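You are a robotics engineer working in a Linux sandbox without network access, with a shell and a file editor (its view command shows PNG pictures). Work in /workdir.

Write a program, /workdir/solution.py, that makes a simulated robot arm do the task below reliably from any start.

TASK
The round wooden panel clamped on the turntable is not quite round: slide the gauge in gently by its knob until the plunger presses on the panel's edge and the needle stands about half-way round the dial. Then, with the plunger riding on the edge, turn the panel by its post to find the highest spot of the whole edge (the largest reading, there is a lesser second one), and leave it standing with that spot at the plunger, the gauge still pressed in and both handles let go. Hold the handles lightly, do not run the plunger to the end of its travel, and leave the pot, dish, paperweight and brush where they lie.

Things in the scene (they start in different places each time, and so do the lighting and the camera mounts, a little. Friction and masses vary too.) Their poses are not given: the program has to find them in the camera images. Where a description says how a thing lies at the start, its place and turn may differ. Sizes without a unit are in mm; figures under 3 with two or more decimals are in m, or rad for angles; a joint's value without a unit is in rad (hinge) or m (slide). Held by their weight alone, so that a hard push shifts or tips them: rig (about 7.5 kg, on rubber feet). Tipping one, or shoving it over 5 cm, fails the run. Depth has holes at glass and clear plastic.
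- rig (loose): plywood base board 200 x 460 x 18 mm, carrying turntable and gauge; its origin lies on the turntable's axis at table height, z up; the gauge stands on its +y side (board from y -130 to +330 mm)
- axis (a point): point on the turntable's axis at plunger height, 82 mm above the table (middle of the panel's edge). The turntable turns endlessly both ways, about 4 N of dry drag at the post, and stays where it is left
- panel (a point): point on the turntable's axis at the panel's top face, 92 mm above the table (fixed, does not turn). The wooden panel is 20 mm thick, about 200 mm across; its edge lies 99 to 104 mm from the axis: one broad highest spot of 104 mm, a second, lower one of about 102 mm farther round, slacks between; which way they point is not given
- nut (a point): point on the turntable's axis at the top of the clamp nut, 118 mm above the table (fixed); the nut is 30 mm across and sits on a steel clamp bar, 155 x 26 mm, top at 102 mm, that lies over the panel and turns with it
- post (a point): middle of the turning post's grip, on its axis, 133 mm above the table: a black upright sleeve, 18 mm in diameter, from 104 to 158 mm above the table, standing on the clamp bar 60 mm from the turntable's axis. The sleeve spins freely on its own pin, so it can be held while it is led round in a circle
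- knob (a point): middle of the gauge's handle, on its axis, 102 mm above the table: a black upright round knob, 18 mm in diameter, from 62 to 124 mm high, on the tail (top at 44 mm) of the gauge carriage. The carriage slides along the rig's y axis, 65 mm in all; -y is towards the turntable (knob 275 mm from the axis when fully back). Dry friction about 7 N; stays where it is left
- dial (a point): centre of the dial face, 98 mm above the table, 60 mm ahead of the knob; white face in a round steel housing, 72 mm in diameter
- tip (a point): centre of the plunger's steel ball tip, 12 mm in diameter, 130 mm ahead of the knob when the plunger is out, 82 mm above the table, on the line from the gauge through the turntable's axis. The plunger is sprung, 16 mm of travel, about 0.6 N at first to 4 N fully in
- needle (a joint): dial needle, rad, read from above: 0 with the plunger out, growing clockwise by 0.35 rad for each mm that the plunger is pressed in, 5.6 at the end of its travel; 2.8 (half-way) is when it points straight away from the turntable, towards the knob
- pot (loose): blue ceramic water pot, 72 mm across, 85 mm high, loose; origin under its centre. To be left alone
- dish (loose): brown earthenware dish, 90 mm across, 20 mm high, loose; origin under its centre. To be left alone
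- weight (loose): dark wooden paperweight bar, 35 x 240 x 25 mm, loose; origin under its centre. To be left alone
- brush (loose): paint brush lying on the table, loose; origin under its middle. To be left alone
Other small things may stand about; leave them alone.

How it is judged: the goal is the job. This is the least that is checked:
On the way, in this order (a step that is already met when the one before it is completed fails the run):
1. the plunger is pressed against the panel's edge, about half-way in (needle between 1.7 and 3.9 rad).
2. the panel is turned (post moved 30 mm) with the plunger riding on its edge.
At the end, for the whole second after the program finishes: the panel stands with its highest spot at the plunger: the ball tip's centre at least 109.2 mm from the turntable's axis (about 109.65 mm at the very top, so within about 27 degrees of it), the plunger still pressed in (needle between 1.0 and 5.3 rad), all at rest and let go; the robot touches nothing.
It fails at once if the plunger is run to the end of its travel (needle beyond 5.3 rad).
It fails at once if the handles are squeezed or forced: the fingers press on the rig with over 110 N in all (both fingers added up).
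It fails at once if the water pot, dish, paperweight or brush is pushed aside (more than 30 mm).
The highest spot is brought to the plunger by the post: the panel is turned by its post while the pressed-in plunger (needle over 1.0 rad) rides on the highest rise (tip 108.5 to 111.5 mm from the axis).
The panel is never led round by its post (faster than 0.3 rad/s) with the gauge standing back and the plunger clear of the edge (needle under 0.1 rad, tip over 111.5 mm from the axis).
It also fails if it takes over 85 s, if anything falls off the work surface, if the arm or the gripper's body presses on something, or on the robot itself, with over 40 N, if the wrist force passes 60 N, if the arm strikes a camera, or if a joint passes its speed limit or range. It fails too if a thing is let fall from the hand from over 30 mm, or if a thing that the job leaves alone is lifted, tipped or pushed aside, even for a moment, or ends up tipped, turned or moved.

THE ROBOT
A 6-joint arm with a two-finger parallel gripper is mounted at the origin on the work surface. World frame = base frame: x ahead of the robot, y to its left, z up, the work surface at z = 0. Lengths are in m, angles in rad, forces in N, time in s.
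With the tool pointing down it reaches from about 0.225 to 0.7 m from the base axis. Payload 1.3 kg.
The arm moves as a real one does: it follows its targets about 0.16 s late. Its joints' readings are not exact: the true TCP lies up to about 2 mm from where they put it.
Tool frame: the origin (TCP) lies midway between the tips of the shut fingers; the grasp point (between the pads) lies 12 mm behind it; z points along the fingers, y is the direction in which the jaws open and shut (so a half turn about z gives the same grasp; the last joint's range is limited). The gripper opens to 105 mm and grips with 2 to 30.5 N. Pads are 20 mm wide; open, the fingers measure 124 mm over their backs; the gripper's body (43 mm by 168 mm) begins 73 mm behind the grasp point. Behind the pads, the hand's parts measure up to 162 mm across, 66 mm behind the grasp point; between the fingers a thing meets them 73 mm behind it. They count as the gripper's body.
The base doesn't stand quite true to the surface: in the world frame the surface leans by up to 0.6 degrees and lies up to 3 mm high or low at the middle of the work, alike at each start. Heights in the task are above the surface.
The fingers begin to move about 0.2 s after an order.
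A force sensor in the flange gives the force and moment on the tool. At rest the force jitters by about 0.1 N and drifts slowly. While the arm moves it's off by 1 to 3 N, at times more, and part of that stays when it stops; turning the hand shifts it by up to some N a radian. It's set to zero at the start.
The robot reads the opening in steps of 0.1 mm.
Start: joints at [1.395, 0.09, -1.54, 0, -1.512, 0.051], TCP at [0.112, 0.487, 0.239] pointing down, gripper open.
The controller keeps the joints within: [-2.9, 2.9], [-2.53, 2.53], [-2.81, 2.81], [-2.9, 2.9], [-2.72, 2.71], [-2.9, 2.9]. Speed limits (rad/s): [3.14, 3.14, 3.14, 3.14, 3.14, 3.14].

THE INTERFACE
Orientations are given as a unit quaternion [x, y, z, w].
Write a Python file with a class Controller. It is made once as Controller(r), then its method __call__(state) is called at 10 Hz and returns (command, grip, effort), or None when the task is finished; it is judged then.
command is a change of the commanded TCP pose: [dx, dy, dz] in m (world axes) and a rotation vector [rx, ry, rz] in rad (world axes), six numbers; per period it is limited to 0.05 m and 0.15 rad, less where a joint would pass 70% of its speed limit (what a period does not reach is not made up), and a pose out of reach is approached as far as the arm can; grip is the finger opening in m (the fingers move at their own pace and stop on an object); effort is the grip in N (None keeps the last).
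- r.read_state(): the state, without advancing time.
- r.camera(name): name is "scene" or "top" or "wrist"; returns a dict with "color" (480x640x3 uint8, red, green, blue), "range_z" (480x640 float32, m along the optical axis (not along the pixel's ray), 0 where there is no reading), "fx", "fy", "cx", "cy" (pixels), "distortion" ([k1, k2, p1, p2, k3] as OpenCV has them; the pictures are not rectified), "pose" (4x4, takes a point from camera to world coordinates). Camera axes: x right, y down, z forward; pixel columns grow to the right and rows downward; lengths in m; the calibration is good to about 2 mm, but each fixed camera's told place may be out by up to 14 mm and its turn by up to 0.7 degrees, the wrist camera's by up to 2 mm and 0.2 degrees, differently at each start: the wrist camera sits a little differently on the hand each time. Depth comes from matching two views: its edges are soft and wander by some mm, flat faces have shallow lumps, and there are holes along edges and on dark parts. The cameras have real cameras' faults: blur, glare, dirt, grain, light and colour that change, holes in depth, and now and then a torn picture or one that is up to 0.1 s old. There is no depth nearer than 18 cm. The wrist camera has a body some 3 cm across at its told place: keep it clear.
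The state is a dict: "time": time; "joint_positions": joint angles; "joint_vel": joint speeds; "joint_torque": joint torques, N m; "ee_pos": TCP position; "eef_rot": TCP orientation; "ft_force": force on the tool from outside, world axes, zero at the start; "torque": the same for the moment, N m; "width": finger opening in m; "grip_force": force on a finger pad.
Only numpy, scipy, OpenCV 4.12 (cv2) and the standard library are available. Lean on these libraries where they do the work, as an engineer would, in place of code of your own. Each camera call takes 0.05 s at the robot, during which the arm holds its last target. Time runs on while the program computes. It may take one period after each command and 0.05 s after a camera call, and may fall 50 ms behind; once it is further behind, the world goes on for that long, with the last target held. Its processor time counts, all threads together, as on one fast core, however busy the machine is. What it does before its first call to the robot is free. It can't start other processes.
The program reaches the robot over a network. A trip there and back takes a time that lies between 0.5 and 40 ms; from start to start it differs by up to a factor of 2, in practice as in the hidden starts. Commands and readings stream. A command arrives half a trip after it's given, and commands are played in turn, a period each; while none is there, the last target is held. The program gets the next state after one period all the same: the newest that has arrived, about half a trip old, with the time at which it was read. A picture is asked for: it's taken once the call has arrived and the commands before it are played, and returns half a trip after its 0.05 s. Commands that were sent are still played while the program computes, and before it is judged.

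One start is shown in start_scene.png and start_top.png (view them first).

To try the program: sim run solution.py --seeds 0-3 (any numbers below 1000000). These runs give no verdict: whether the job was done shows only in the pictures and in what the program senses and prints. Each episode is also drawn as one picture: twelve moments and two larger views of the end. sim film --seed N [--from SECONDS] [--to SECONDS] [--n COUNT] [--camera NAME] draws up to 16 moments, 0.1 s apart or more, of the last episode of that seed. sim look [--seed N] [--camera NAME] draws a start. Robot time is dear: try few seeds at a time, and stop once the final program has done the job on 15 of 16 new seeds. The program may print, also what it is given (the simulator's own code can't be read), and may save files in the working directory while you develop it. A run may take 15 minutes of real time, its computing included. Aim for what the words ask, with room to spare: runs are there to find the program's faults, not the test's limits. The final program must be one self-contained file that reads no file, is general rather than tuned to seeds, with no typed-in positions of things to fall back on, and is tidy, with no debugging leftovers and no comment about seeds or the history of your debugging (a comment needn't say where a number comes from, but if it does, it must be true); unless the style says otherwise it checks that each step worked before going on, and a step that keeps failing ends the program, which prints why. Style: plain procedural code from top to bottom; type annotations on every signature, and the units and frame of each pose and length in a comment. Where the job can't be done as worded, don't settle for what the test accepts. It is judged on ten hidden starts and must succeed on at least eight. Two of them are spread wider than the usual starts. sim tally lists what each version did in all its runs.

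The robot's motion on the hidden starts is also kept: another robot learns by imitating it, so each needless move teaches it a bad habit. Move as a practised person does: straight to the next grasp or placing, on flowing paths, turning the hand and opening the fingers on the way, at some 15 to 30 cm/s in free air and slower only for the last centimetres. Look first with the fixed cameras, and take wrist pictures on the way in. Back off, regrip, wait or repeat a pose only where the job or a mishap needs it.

View /workdir/start_scene.png

View /workdir/start_top.png

```bash
cd /workdir; ls -la; sim --help; sim run --help; sim look --help; sim film --help; nproc; python3 -c "import matplotlib; print(matplotlib.__version__)"
```

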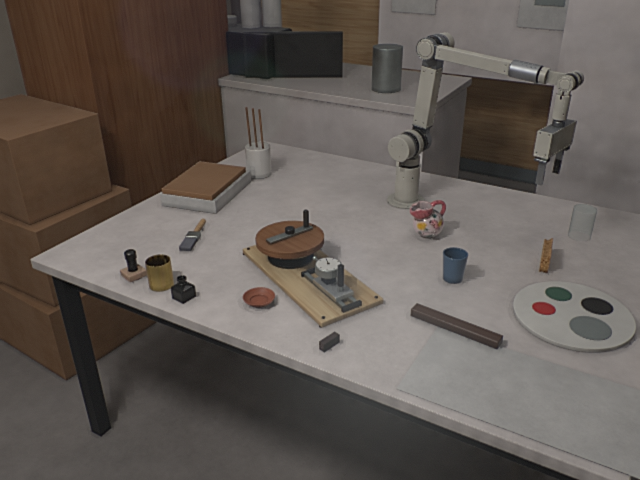

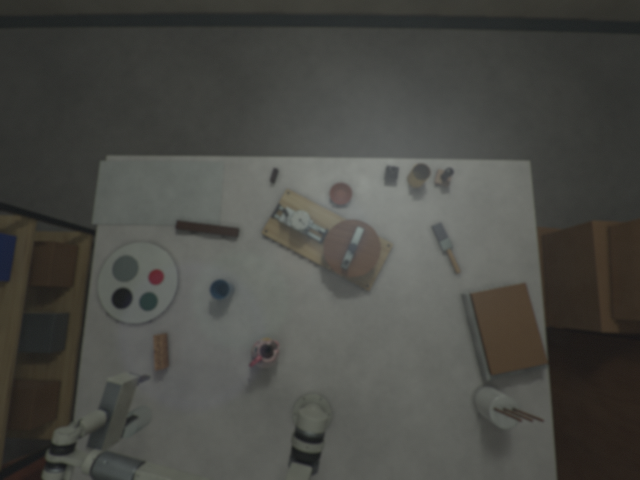

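```text
total 636
drwxr-xr-x  3 agent agent   4096 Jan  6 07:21 .
drwxr-xr-x 23 root  root    4096 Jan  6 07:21 ..
drwxr-xr-x  2 agent agent   4096 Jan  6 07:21 pics
-rw-r--r--  1 agent agent 341204 Jan  1  1970 start_scene.png
-rw-r--r--  1 agent agent 293464 Jan  1  1970 start_top.png
usage: sim [-h] {run,look,film,tally} ...

positional arguments:
  {run,look,film,tally}

options:
  -h, --help            show this help message and exit
usage: sim run [-h] [--seeds SEEDS] [--film] program

positional arguments:
  program

options:
  -h, --help     show this help message and exit
  --seeds SEEDS
  --film
usage: sim look [-h] [--seed SEED] [--camera CAMERA]

options:
  -h, --help       show this help message and exit
  --seed SEED
  --camera CAMERA
usage: sim film [-h] [--seed SEED] [--from START] [--to STOP] [--n N]
                [--camera CAMERA]

options:
  -h, --help       show this help message and exit
  --seed SEED
  --from START
  --to STOP
  --n N
  --camera CAMERA
4
Traceback (most recent call last):
  File "<string>", line 1, in <module>
    import matplotlib; print(matplotlib.__version__)
    ^^^^^^^^^^^^^^^^^
ModuleNotFoundError: No module named 'matplotlib'
```

```bash
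cd /workdir; mkdir -p data; cat > cap.py <<'E'
import numpy as np, pickle, os, time
class Controller:
    def __init__(s, r): s.r=r
    def __call__(s, st):
        d={n:s.r.camera(n) for n in ("scene","top","wrist")}
        d['st']=st
        k=len(os.listdir('/workdir/data'))
        pickle.dump(d,open('/workdir/data/c%d_%d.pkl'%(k,os.getpid()),'wb'))
        print(k,st)
        for n in ("scene","top","wrist"): print(n,{a:b for a,b in d[n].items() if a not in('color','range_z')})
        return None
E
time sim run cap.py --seeds 0-7 | cut -c1-400 | head -90; ls data pics
```

```text
seed 0: ran (1.47 s)
  peaks (forces smoothed over 0.04 s; joint_speed as a share of its limit): {'wrist_N': 0.03, 'joint_speed': 0.0}
  printed:
    2 {'time': 0.0, 'joint_positions': array([ 1.39449811e+00,  9.09441103e-02, -1.54187474e+00,  1.18627216e-04,
           -1.51149593e+00,  5.04932291e-02]), 'joint_vel': array([ 0.00113675, -0.00084183, -0.00184253, -0.00134429, -0.00208005,
           -0.00057371]), 'joint_torque': array([ 1.19050826e-02, -1.18286763e+01,  8.23655806e+00, -3.65067480e-01,
           -1.93917651e-02,  1.11356120e-02]), 'ee_pos': array([0.11227005, 0.48654579, 0.23720429]), 'eef_rot': array([ 0.78257812,  0.6225509 , -0.00106016,  0.0008556 ]), 'ft_force': array([0., 0., 0.]), 'torque': array([-8.71299920e-05, -1.22594682e-03,  7.41587983e-04]), 'grip_force': 0.0, 'width': 0.10504200000000001}
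    scene {'fx': 605.6666666666666, 'fy': 605.1066666666666, 'cx': 320.26, 'cy': 234.05999999999997, 'distortion': array([0., 0., 0., 0., 0.]), 'pose': array([[-0.52741764,  0.41049398, -0.7438584 ,  1.86896776],
           [ 0.84929821,  0.27830489, -0.44859664,  0.74585834],
           [ 0.02287321, -0.86835539, -0.49541471,  0.97256676],
           [ 0.        ,  0.        ,  0.        ,  1.        ]])}
    top {'fx': 334.0, 'fy': 334.0, 'cx': 324.92857142857144, 'cy': 240.92857142857142, 'distortion': array([-0.0207,  0.    ,  0.    ,  0.    ,  0.    ]), 'pose': array([[-0.0130021 , -0.98770694,  0.15577533,  0.41167459],
           [-0.99988011,  0.01415312,  0.00628207, -0.07040202],
           [-0.00840955, -0.15567497, -0.98777254,  1.23496346],
           [ 0.        ,  0.        ,  0.        ,  1.        ]])}
    wrist {'fx': 487.64666666666665, 'fy': 487.64666666666665, 'cx': 324.0133333333333, 'cy': 237.16666666666666, 'distortion': array([0., 0., 0., 0., 0.]), 'pose': array([[ 9.74589648e-01, -2.12830147e-01, -6.98451631e-02,
             1.25186704e-01],
           [-2.23997589e-01, -9.26435893e-01, -3.02558452e-01,
             5.68065145e-01],
           [-3.13506320e-04,  3.10515483e-01, -9.50568270e-01,
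             3.82110063e-01],
           [ 0.00000000e+00,  0.00000000e+00,  0.00000000e+00,
             1.00000000e+00]])}
seed 1: ran (1.48 s)
  peaks (forces smoothed over 0.04 s; joint_speed as a share of its limit): {'wrist_N': 0.03, 'joint_speed': 0.0}
  printed:
    1 {'time': 0.0, 'joint_positions': array([ 1.39450119e+00,  9.09469320e-02, -1.54187904e+00,  1.15562462e-04,
           -1.51149506e+00,  5.05013730e-02]), 'joint_vel': array([-0.00078138,  0.00051032, -0.00143343, -0.00030531,  0.00325752,
            0.00184653]), 'joint_torque': array([ 1.79146819e-02, -1.18650163e+01,  8.25027406e+00, -3.60951931e-01,
            1.12318156e-02,  2.58574868e-02]), 'ee_pos': array([0.11226922, 0.48654495, 0.23720098]), 'eef_rot': array([ 0.78257964,  0.62254899, -0.00106149,  0.00085882]), 'ft_force': array([0., 0., 0.]), 'torque': array([0.01420942, 0.0094724 , 0.00535427]), 'grip_force': 0.0, 'width': 0.10504200000000001}
    scene {'fx': 605.6666666666666, 'fy': 605.1066666666666, 'cx': 320.26, 'cy': 234.05999999999997, 'distortion': array([0., 0., 0., 0., 0.]), 'pose': array([[-0.51765205,  0.41045062, -0.75071076,  1.87518853],
           [ 0.85539283,  0.2671689 , -0.44376107,  0.72722408],
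           [ 0.01842456, -0.87186643, -0.48939704,  0.926345  ],
           [ 0.        ,  0.        ,  0.        ,  1.        ]])}
    top {'fx': 334.0, 'fy': 334.0, 'cx': 324.92857142857144, 'cy': 240.92857142857142, 'distortion': array([-0.0207,  0.    ,  0.    ,  0.    ,  0.    ]), 'pose': array([[-0.01965069, -0.98608617,  0.1650694 ,  0.38428512],
           [-0.99962742,  0.02250582,  0.01544387, -0.05695147],
           [-0.01894401, -0.16470441, -0.98616103,  1.24982061],
           [ 0.        ,  0.        ,  0.        ,  1.        ]])}
    wrist {'fx': 487.64666666666665, 'fy': 487.64666666666665, 'cx': 324.0133333333333, 'cy': 237.16666666666666, 'distortion': array([0., 0., 0., 0., 0.]), 'pose': array([[ 9.74589648e-01, -2.12830147e-01, -6.98451631e-02,
             1.25187512e-01],
           [-2.23997589e-01, -9.26435893e-01, -3.02558452e-01,
             5.68064879e-01],
           [-3.13506320e-04,  3.10515483e-01, -9.50568270e-01,
             3.82110201e-01],
           [ 0.00000000e+00,  0.00000000e+00,  0.00000000e+00,
             1.00000000e+00]])}
seed 2: ran (1.47 s)
  peaks (forces smoothed over 0.04 s; joint_speed as a share of its limit): {'wrist_N': 0.03, 'joint_speed': 0.0}
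  printed:
    3 {'time': 0.0, 'joint_positions': array([ 1.39450533e+00,  9.09470374e-02, -1.54187706e+00,  1.18340096e-04,
           -1.51149841e+00,  5.05038432e-02]), 'joint_vel': array([-0.00112728, -0.00122149,  0.00269909,  0.00081092,  0.00191349,
           -0.00261329]), 'joint_torque': array([  0.01200464, -11.88944443,   8.23547506,  -0.36561994,
            -0.01687716,  -0.01991189]), 'ee_pos': array([0.11226637, 0.48654522, 0.23720176]), 'eef_rot': array([ 0.78257917,  0.62254958, -0.00106296,  0.00085827]), 'ft_force': array([0., 0., 0.]), 'torque': array([-0.00021813,  0.00206432,  0.00155669]), 'grip_force': 0.0, 'width': 0.10504200000000001}
    scene {'fx': 605.6666666666666, 'fy': 605.1066666666666, 'cx': 320.26, 'cy': 234.05999999999997, 'distortion': array([0., 0., 0., 0., 0.]), 'pose': array([[-0.52524226,  0.42384293, -0.73788735,  1.88569642],
           [ 0.85091695,  0.2536494 , -0.46000252,  0.75867327],
           [-0.00780413, -0.86949362, -0.49388252,  0.95051406],
           [ 0.        ,  0.        ,  0.        ,  1.        ]])}
    top {'fx': 334.0, 'fy': 334.0, 'cx': 324.92857142857144, 'cy': 240.92857142857142, 'distortion': array([-0.0207,  0.    ,  0.    ,  0.    ,  0.    ]), 'pose': array([[ 0.01314754, -0.98641012,  0.16377489,  0.40273807],
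           [-0.99979129, -0.01552985, -0.01327432, -0.04395928],
           [ 0.01563733, -0.16356618, -0.98640842,  1.26417993],
           [ 0.        ,  0.        ,  0.        ,  1.        ]])}
    wrist {'fx': 487.64666666666665, 'fy': 487.64666666666665, 'cx': 324.0133333333333, 'cy': 237.16666666666666, 'distortion': array([0., 0., 0., 0., 0.]), 'pose': array([[ 9.74589596e-01, -2.12830378e-01, -6.98451902e-02,
             1.25188920e-01],
           [-2.23997817e-01, -9.26435687e-01, -3.02558912e-01,
             5.68064710e-01],
           [-3.13349355e-04,  3.10515938e-01, -9.50568122e-01,
             3.82110244e-01],
           [ 0.00000000e+00,  0.00000000e+00,  0.00000000e+00,
             1.00000000e+00]])}
seed 3: ran (1.47 s)
  peaks (forces smoothed over 0.04 s; joint_speed as a share of its limit): {'wrist_N': 0.03, 'joint_speed': 0.0}
  printed:
    0 {'time': 0.0, 'joint_positions': array([ 1.39450235e+00,  9.09464834e-02, -1.54188013e+00,  1.17990196e-04,
           -1.51149092e+00,  5.04997507e-02]), 'joint_vel': array([-0.00158408,  0.00140725,  0.00123876,  0.00136307, -0.00031518,
           -0.00196191]), 'joint_torque': array([-1.11899701e-02, -1.19304862e+01,  8.22923177e+00, -3.34529018e-01,
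           -3.79983192e-03, -3.92364815e-03]), 'ee_pos': array([0.11226813, 0.48654601, 0.2372006 ]), 'eef_rot': array([ 0.78257882,  0.62255002, -0.00106098,  0.00085676]), 'ft_force': array([0., 0., 0.]), 'torque': array([-0.01118629,  0.00175208,  0.00852759]), 'grip_force': 0.0, 'width': 0.10504200000000001}
    scene {'fx': 605.6666666666666, 'fy': 605.1066666666666, 'cx': 320.26, 'cy': 234.05999999999997, 'distortion': array([0., 0., 0., 0., 0.]), 'pose': array([[-5.28325911e-01,  4.19000238e-01, -7.38451442e-01,
             1.88752462e+00],
           [ 8.49040458e-01,  2.59266640e-01, -4.60338040e-01,
             7.45022124e-01],
           [-1.42592435e-03, -8.70183664e-01, -4.92725438e-01,
             9.52235813e-01],
           [ 0.00000000e+00,  0.00000000e+00,  0.00000000e+00,
             1.00000000e+00]])}
    top {'fx': 334.0, 'fy': 334.0, 'cx': 324.92857142857144, 'cy': 240.92857142857142, 'distortion': array([-0.0207,  0.    ,  0.    ,  0.    ,  0.    ]), 'pose': array([[ 0.02352918, -0.9912053 ,  0.13022455,  0.41483628],
           [-0.99964756, -0.02172515,  0.01525682, -0.06025124],
           [-0.01229349, -0.13053763, -0.99136713,  1.26323739],
           [ 0.        ,  0.        ,  0.        ,  1.        ]])}
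    wrist {'fx': 487.64666666666665, 'fy': 487.64666666666665, 'cx': 324.0133333333333, 'cy': 237.16666666666666, 'distortion': array([0., 0., 0., 0., 0.]), 'pose': array([[ 9.74589596e-01, -2.12830378e-01, -6.98451902e-02,
             1.25187404e-01],
data:
c0_891.pkl
c1_887.pkl
c2_883.pkl
c3_888.pkl
c4_1477.pkl
c5_1480.pkl
c6_1474.pkl
c7_1483.pkl

pics:

real	0m21.253s
user	0m0.044s
sys	0m0.011s
```

```bash
cd /workdir; cat > viz.py <<'E'
import numpy as np, cv2, pickle, glob
def cloud(c):
    h,w=c['range_z'].shape
    u,v=np.meshgrid(np.arange(w,dtype=np.float32),np.arange(h,dtype=np.float32))
    K=np.array([[c['fx'],0,c['cx']],[0,c['fy'],c['cy']],[0,0,1]])
    n=cv2.undistortPoints(np.stack([u,v],-1).reshape(-1,1,2),K,c['distortion']).reshape(h,w,2)
    z=c['range_z']
    P=np.dstack([n[...,0]*z,n[...,1]*z,z])
    return P@c['pose'][:3,:3].T+c['pose'][:3,3]
def hm(P,z,lo=-0.01,hi=0.17):
    im=cv2.applyColorMap(np.clip((P[...,2]-lo)/(hi-lo)*255,0,255).astype(np.uint8),cv2.COLORMAP_TURBO); im[z==0]=0
    return im
if __name__=='__main__':
    rows=[];rows2=[]
    for f in sorted(glob.glob('data/c*.pkl')):
        d=pickle.load(open(f,'rb'))
        c=d['top'];P=cloud(c)
        s=np.s_[140:380,180:480]
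        rows.append(np.vstack([c['color'][s][...,::-1],hm(P,c['range_z'])[s]]))
        c=d['scene'];P=cloud(c)
        s=np.s_[150:390,170:470]
        rows2.append(np.vstack([c['color'][s][...,::-1],hm(P,c['range_z'])[s]]))
    for n,r in(('a',rows),('b',rows2)):
        cv2.imwrite(n+'.png',cv2.resize(np.vstack([np.hstack(r[:4]),np.hstack(r[4:8])]),None,fx=1.5,fy=1.5))
E
python3 viz.py
```

View /workdir/a.png

View /workdir/b.png

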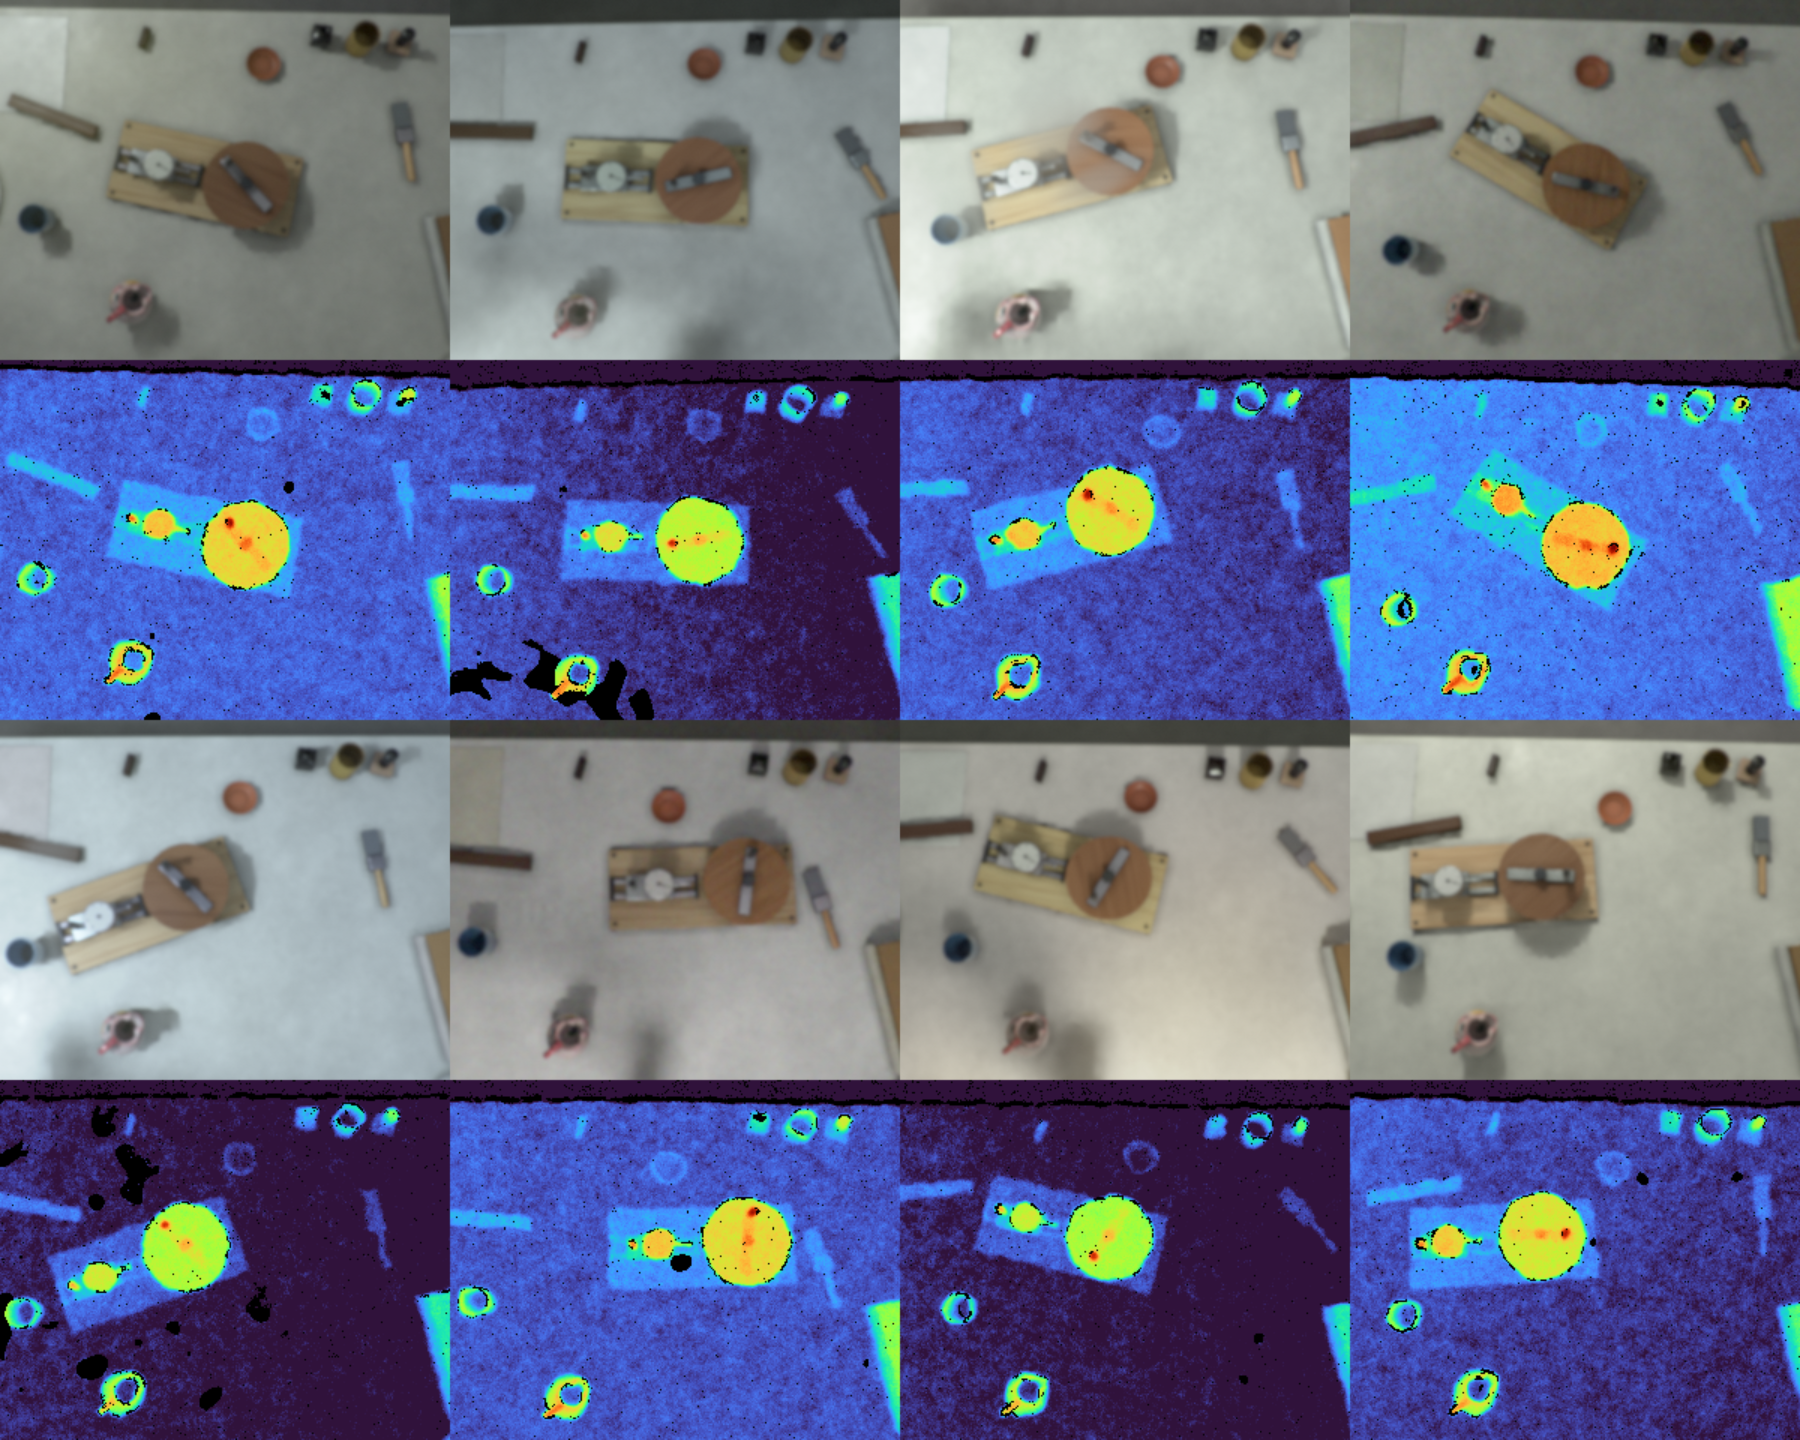

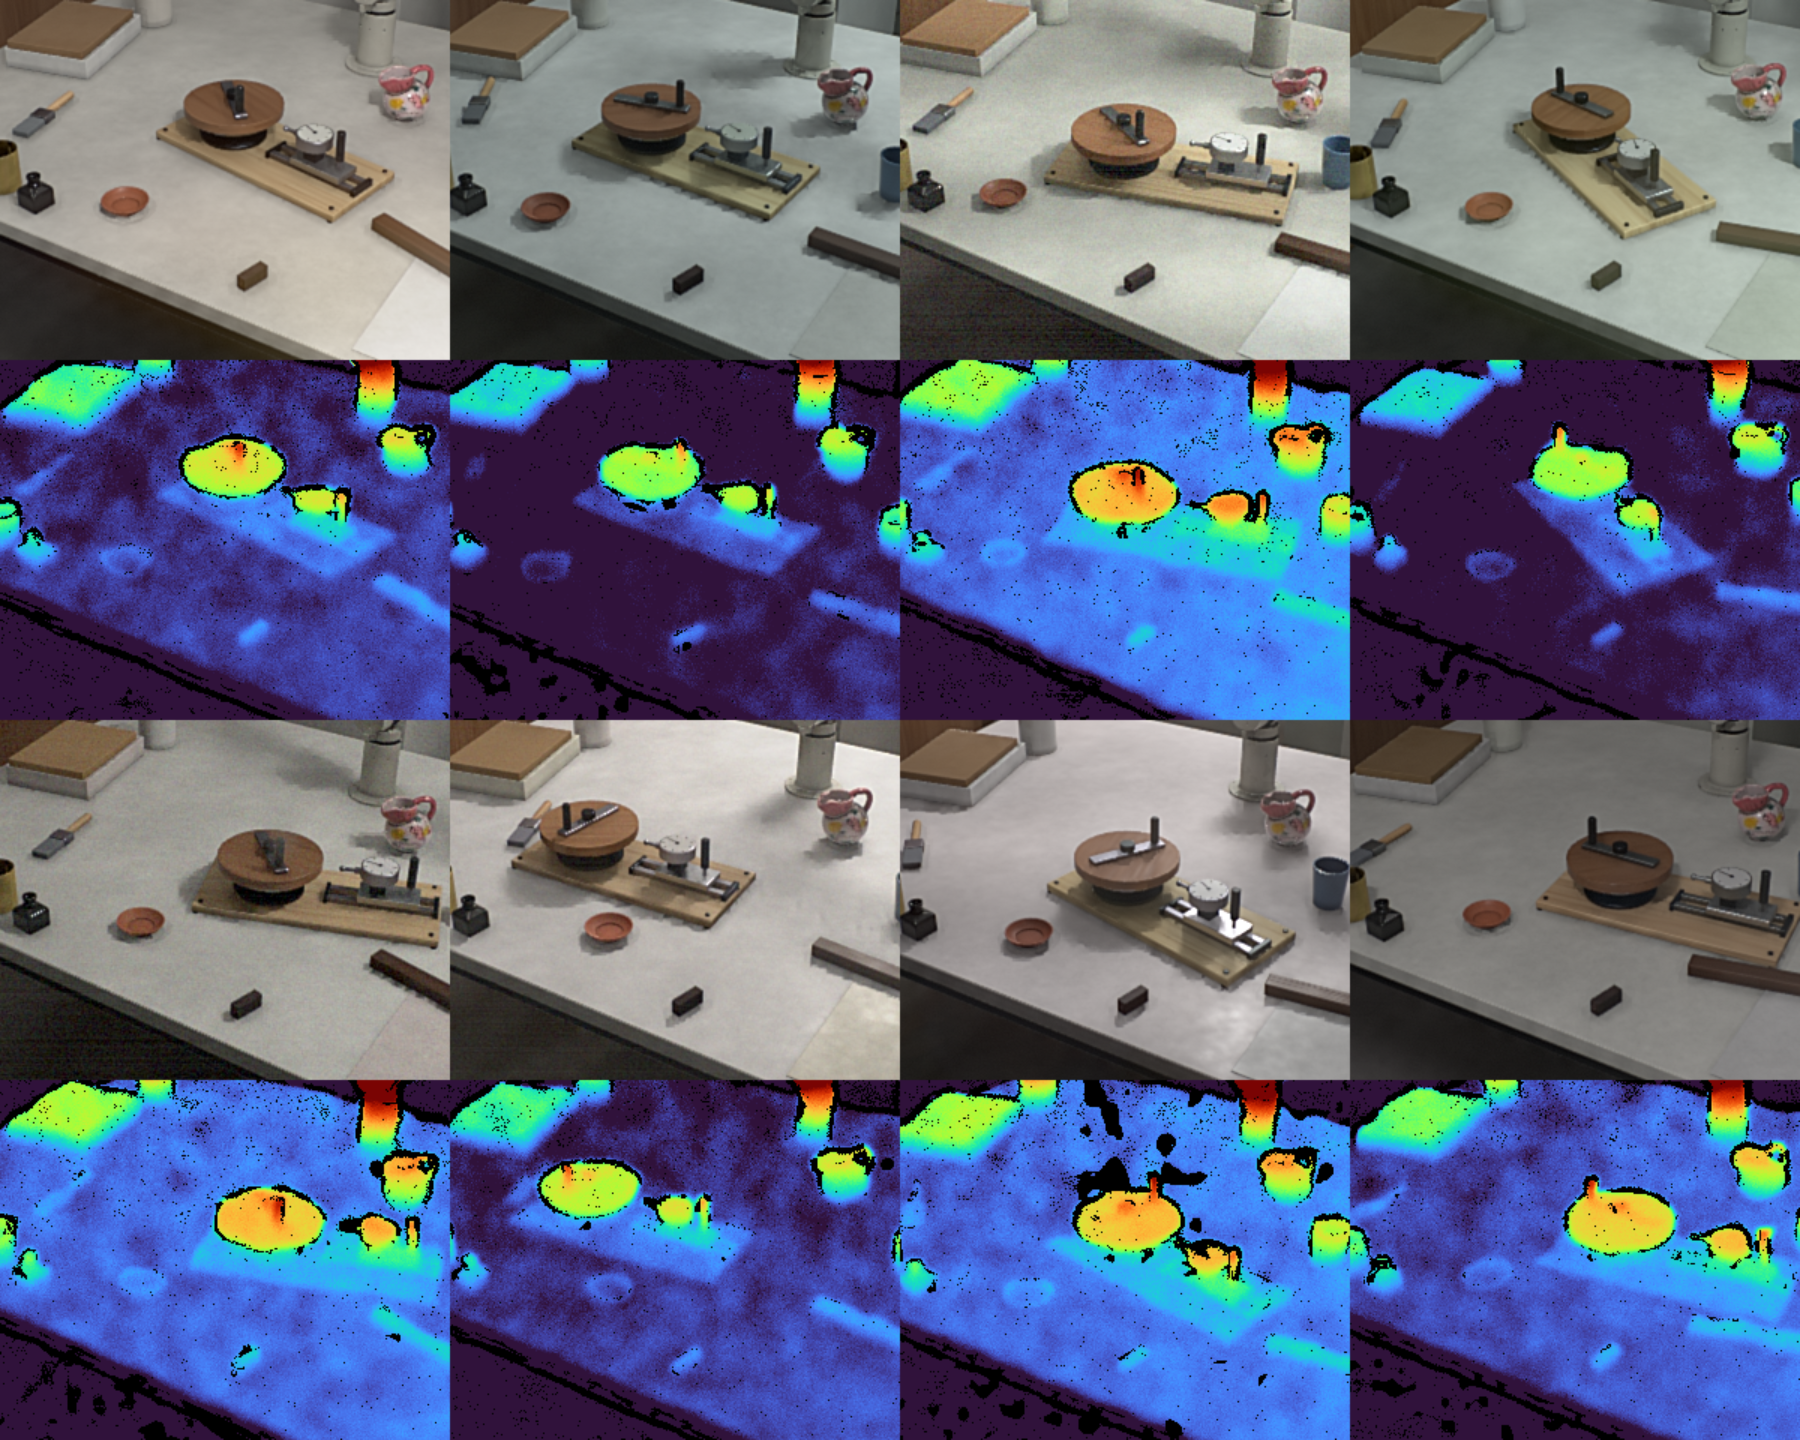

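```bash
cd /workdir; cat > coarse.py <<'E'
import numpy as np, cv2
from scipy.optimize import least_squares
def cloud(c, step=1):
    z=c['range_z'][::step,::step]
    v,u=np.nonzero(z>0)
    K=np.array([[c['fx'],0,c['cx']],[0,c['fy'],c['cy']],[0,0,1]])
    n=cv2.undistortPoints(np.stack([u,v],-1).astype(np.float32).reshape(-1,1,2)*step,K,np.asarray(c['distortion'])).reshape(-1,2)
    P=np.c_[n,np.ones(len(n))]*z[v,u][:,None]
    return P@c['pose'][:3,:3].T+c['pose'][:3,3]
def coarse(c):
    P=cloud(c)
    P=P[(np.hypot(P[:,0],P[:,1])<1.0)&(P[:,2]>-0.05)&(P[:,2]<0.2)]
    A=np.c_[P[:,:2],np.ones(len(P))]
    pl=np.array([0,0,np.median(P[:,2])])
    for tol in (0.02,0.01,0.006):
        k=np.abs(P[::7,2]-A[::7]@pl)<tol
        pl=np.linalg.lstsq(A[::7][k],P[::7][k,2],rcond=None)[0]
    h=P[:,2]-A@pl
    cell=0.005
    ij=((P[:,:2]+1)/cell).astype(int)
    m=np.zeros((400,400),np.float32); k=np.abs(h-0.095)<0.018
    m[ij[k,0],ij[k,1]]=1
    g=np.hypot(*np.mgrid[-26:27,-26:27])*cell
    ker=(g<0.098)/np.sum(g<0.098)-((g>0.11)&(g<0.13))/np.sum((g>0.11)&(g<0.13))
    s=cv2.filter2D(m,-1,ker.astype(np.float32))
    ax=(np.array(np.unravel_index(s.argmax(),s.shape))+.5)*cell-1
    for _ in range(2): ax=P[k&(np.linalg.norm(P[:,:2]-ax,axis=1)<0.112),:2].mean(0)
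    d=P[:,:2]-ax; r=np.hypot(*d.T); a=np.arctan2(d[:,1],d[:,0])
    near=(r>0.12)&(r<0.33); dn=d[near]; hn=h[near]
    best=[]
    for y in np.radians(np.arange(0,360,4)):
        al=dn@[np.cos(y),np.sin(y)]; ac=np.abs(dn@[-np.sin(y),np.cos(y)])
        best.append(np.sum((al>0)&(((ac<0.1)&(np.abs(hn-0.018)<0.008))|((ac<0.04)&(hn>0.025)))))
    y=np.radians(4*np.argmax(best)); u=np.array([np.cos(y),np.sin(y)])
    kd=k&(d@u>0.12)&(d@u<0.26)&(np.abs(d@[-u[1],u[0]])<0.06)
    dial=np.median(P[kd,:2],0)
    for _ in range(3): dial=P[k&(np.linalg.norm(P[:,:2]-dial,axis=1)<0.042),:2].mean(0)
    kp=(np.abs(r-0.06)<0.015)&(h>0.115)
    pa=np.angle(np.sum((h[kp]-0.115)*np.exp(1j*a[kp])))
    return ax,dial,pa,s.max(),kp.sum(),pl,y
if __name__=='__main__':
    import glob,pickle,time
    for f in sorted(glob.glob('data/c*.pkl')):
        d=pickle.load(open(f,'rb'));t=time.process_time()
        ax,dial,pa,s,n,pl,y=coarse(d['top'])
        print(ax.round(3),np.linalg.norm(dial-ax).round(3),np.degrees([np.arctan2(*(dial-ax)[::-1]),y,pa]).round(),s,n,pl.round(4),time.process_time()-t)
E
python3 coarse.py
cat > explore.py <<'E'
import numpy as np, pickle, os, sys
from scipy.spatial.transform import Rotation as R
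E
sed '/^if __name__/,$d' coarse.py >> explore.py
cat >> explore.py <<'E'
def hand(head,tilt):
    return R.from_euler('z',head)*R.from_euler('y',-tilt)*R.from_euler('x',np.pi)
class Controller:
    def __init__(s,r): s.r=r; s.g=None; s.log=[]; s.pics=[]
    def __call__(s,st):
        s.st=st
        if s.g is None: s.p=st['ee_pos'].copy(); s.R=R.from_quat(st['eef_rot']); s.g=s.run()
        s.log.append((st,s.p.copy(),s.R.as_quat()))
        return next(s.g,None)
    def go(s,p,Rr,T,w,pic=0):
        p0,R0=s.p.copy(),s.R; rv=(Rr*R0.inv()).as_rotvec(); n=int(T*10)
        for i in range(1,n+1):
            f=(1-np.cos(np.pi*i/n))/2
            q=p0+(p-p0)*f; Q=R.from_rotvec(rv*f)*R0
            c=np.r_[q-s.p,(Q*s.R.inv()).as_rotvec()]; s.p,s.R=q,Q
            if pic and i%pic==0: s.pics.append((s.r.camera('wrist'),s.st,s.r.read_state()))
            yield c,w,10
    def hold(s,n,w):
        for i in range(n): yield np.zeros(6),w,10
        s.pics.append((s.r.camera('wrist'),s.st,s.r.read_state()))
    def run(s):
        ax,dial,pa,*_=coarse(s.r.camera('top'))
        u=(dial-ax)/np.linalg.norm(dial-ax); y=np.arctan2(u[1],u[0]); knob=dial+.06*u
        post=ax+.06*np.array([np.cos(pa),np.sin(pa)])
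        yield from s.go(np.r_[knob,0.23],hand(y-np.pi/2,0),2.6,.05,5)
        yield from s.hold(5,.05)
        yield from s.go(np.r_[knob,0.145],hand(y-np.pi/2,0),1,.03)
        yield from s.hold(5,.03)
        yield from s.go(np.r_[knob,0.22],hand(y-np.pi/2,0),1,.05)
        yield from s.go(np.r_[ax,0.21],hand(y-0.35,0.96),2.5,.05,5)
        yield from s.hold(5,.05)
        for a in np.arange(4)*np.pi/2:
            yield from s.go(np.r_[ax+.06*np.array([np.cos(y+a),np.sin(y+a)]),0.185],hand(y-0.35,0.96),1,.02)
            yield from s.hold(4,.02)
        pickle.dump((s.log,s.pics,(ax,dial,pa)),open('/workdir/data/e_%d.pkl'%(ax[0]*1000),'wb'))
E
sim run explore.py --seeds 0-1; ls data pics
```

```text
[ 0.491 -0.109] 0.207 [78. 80. 40.] 0.97002494 32 [-0.0028  0.0021  0.0119] 0.4664367009999999
[ 0.511 -0.111] 0.206 [ 86.  88. 100.] 0.9650291 32 [-0.0033  0.0205 -0.0012] 0.48052735600000007
[ 0.592 -0.046] 0.204 [104. 104.  59.] 0.9633638 44 [-0.0028  0.0122  0.0066] 0.44166772099999996
[ 0.517 -0.1  ] 0.21 [  60.   60. -101.] 0.9542048 33 [0.005  0.0127 0.0162] 0.43111484099999986
[0.543 0.016] 0.207 [108. 108.  44.] 0.9633399 31 [-0.0014  0.0106 -0.009 ] 0.4313346870000001
[ 0.567 -0.248] 0.202 [92. 92. -5.] 0.9683597 31 [0.0018 0.0017 0.0066] 0.46229136900000034
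[ 0.571 -0.022] 0.206 [ 77.  76. 147.] 0.9625312 38 [-0.0041  0.0114 -0.0082] 0.4434902990000005
[0.571 0.022] 0.214 [ 96.  96. -91.] 0.9592007 38 [ 0.0082  0.0092 -0.0026] 0.42556095900000024
seed 0: ran (16.69 s, 0.07 s of it while the program computed)
  peaks (forces smoothed over 0.04 s; joint_speed as a share of its limit): {'wrist_N': 0.92, 'joint_speed': 0.5}
seed 1: ran (16.68 s, 0.05 s of it while the program computed)
  peaks (forces smoothed over 0.04 s; joint_speed as a share of its limit): {'wrist_N': 0.99, 'joint_speed': 0.56}
seed 0 drawn, picture: /workdir/pics/film_10_0.png
seed 1 drawn, picture: /workdir/pics/film_10_1.png
2 run
data:
c0_891.pkl
c1_887.pkl
c2_883.pkl
c3_888.pkl
c4_1477.pkl
c5_1480.pkl
c6_1474.pkl
c7_1483.pkl
e_511.pkl
e_592.pkl

pics:
film_10_0.png
film_10_1.png
```

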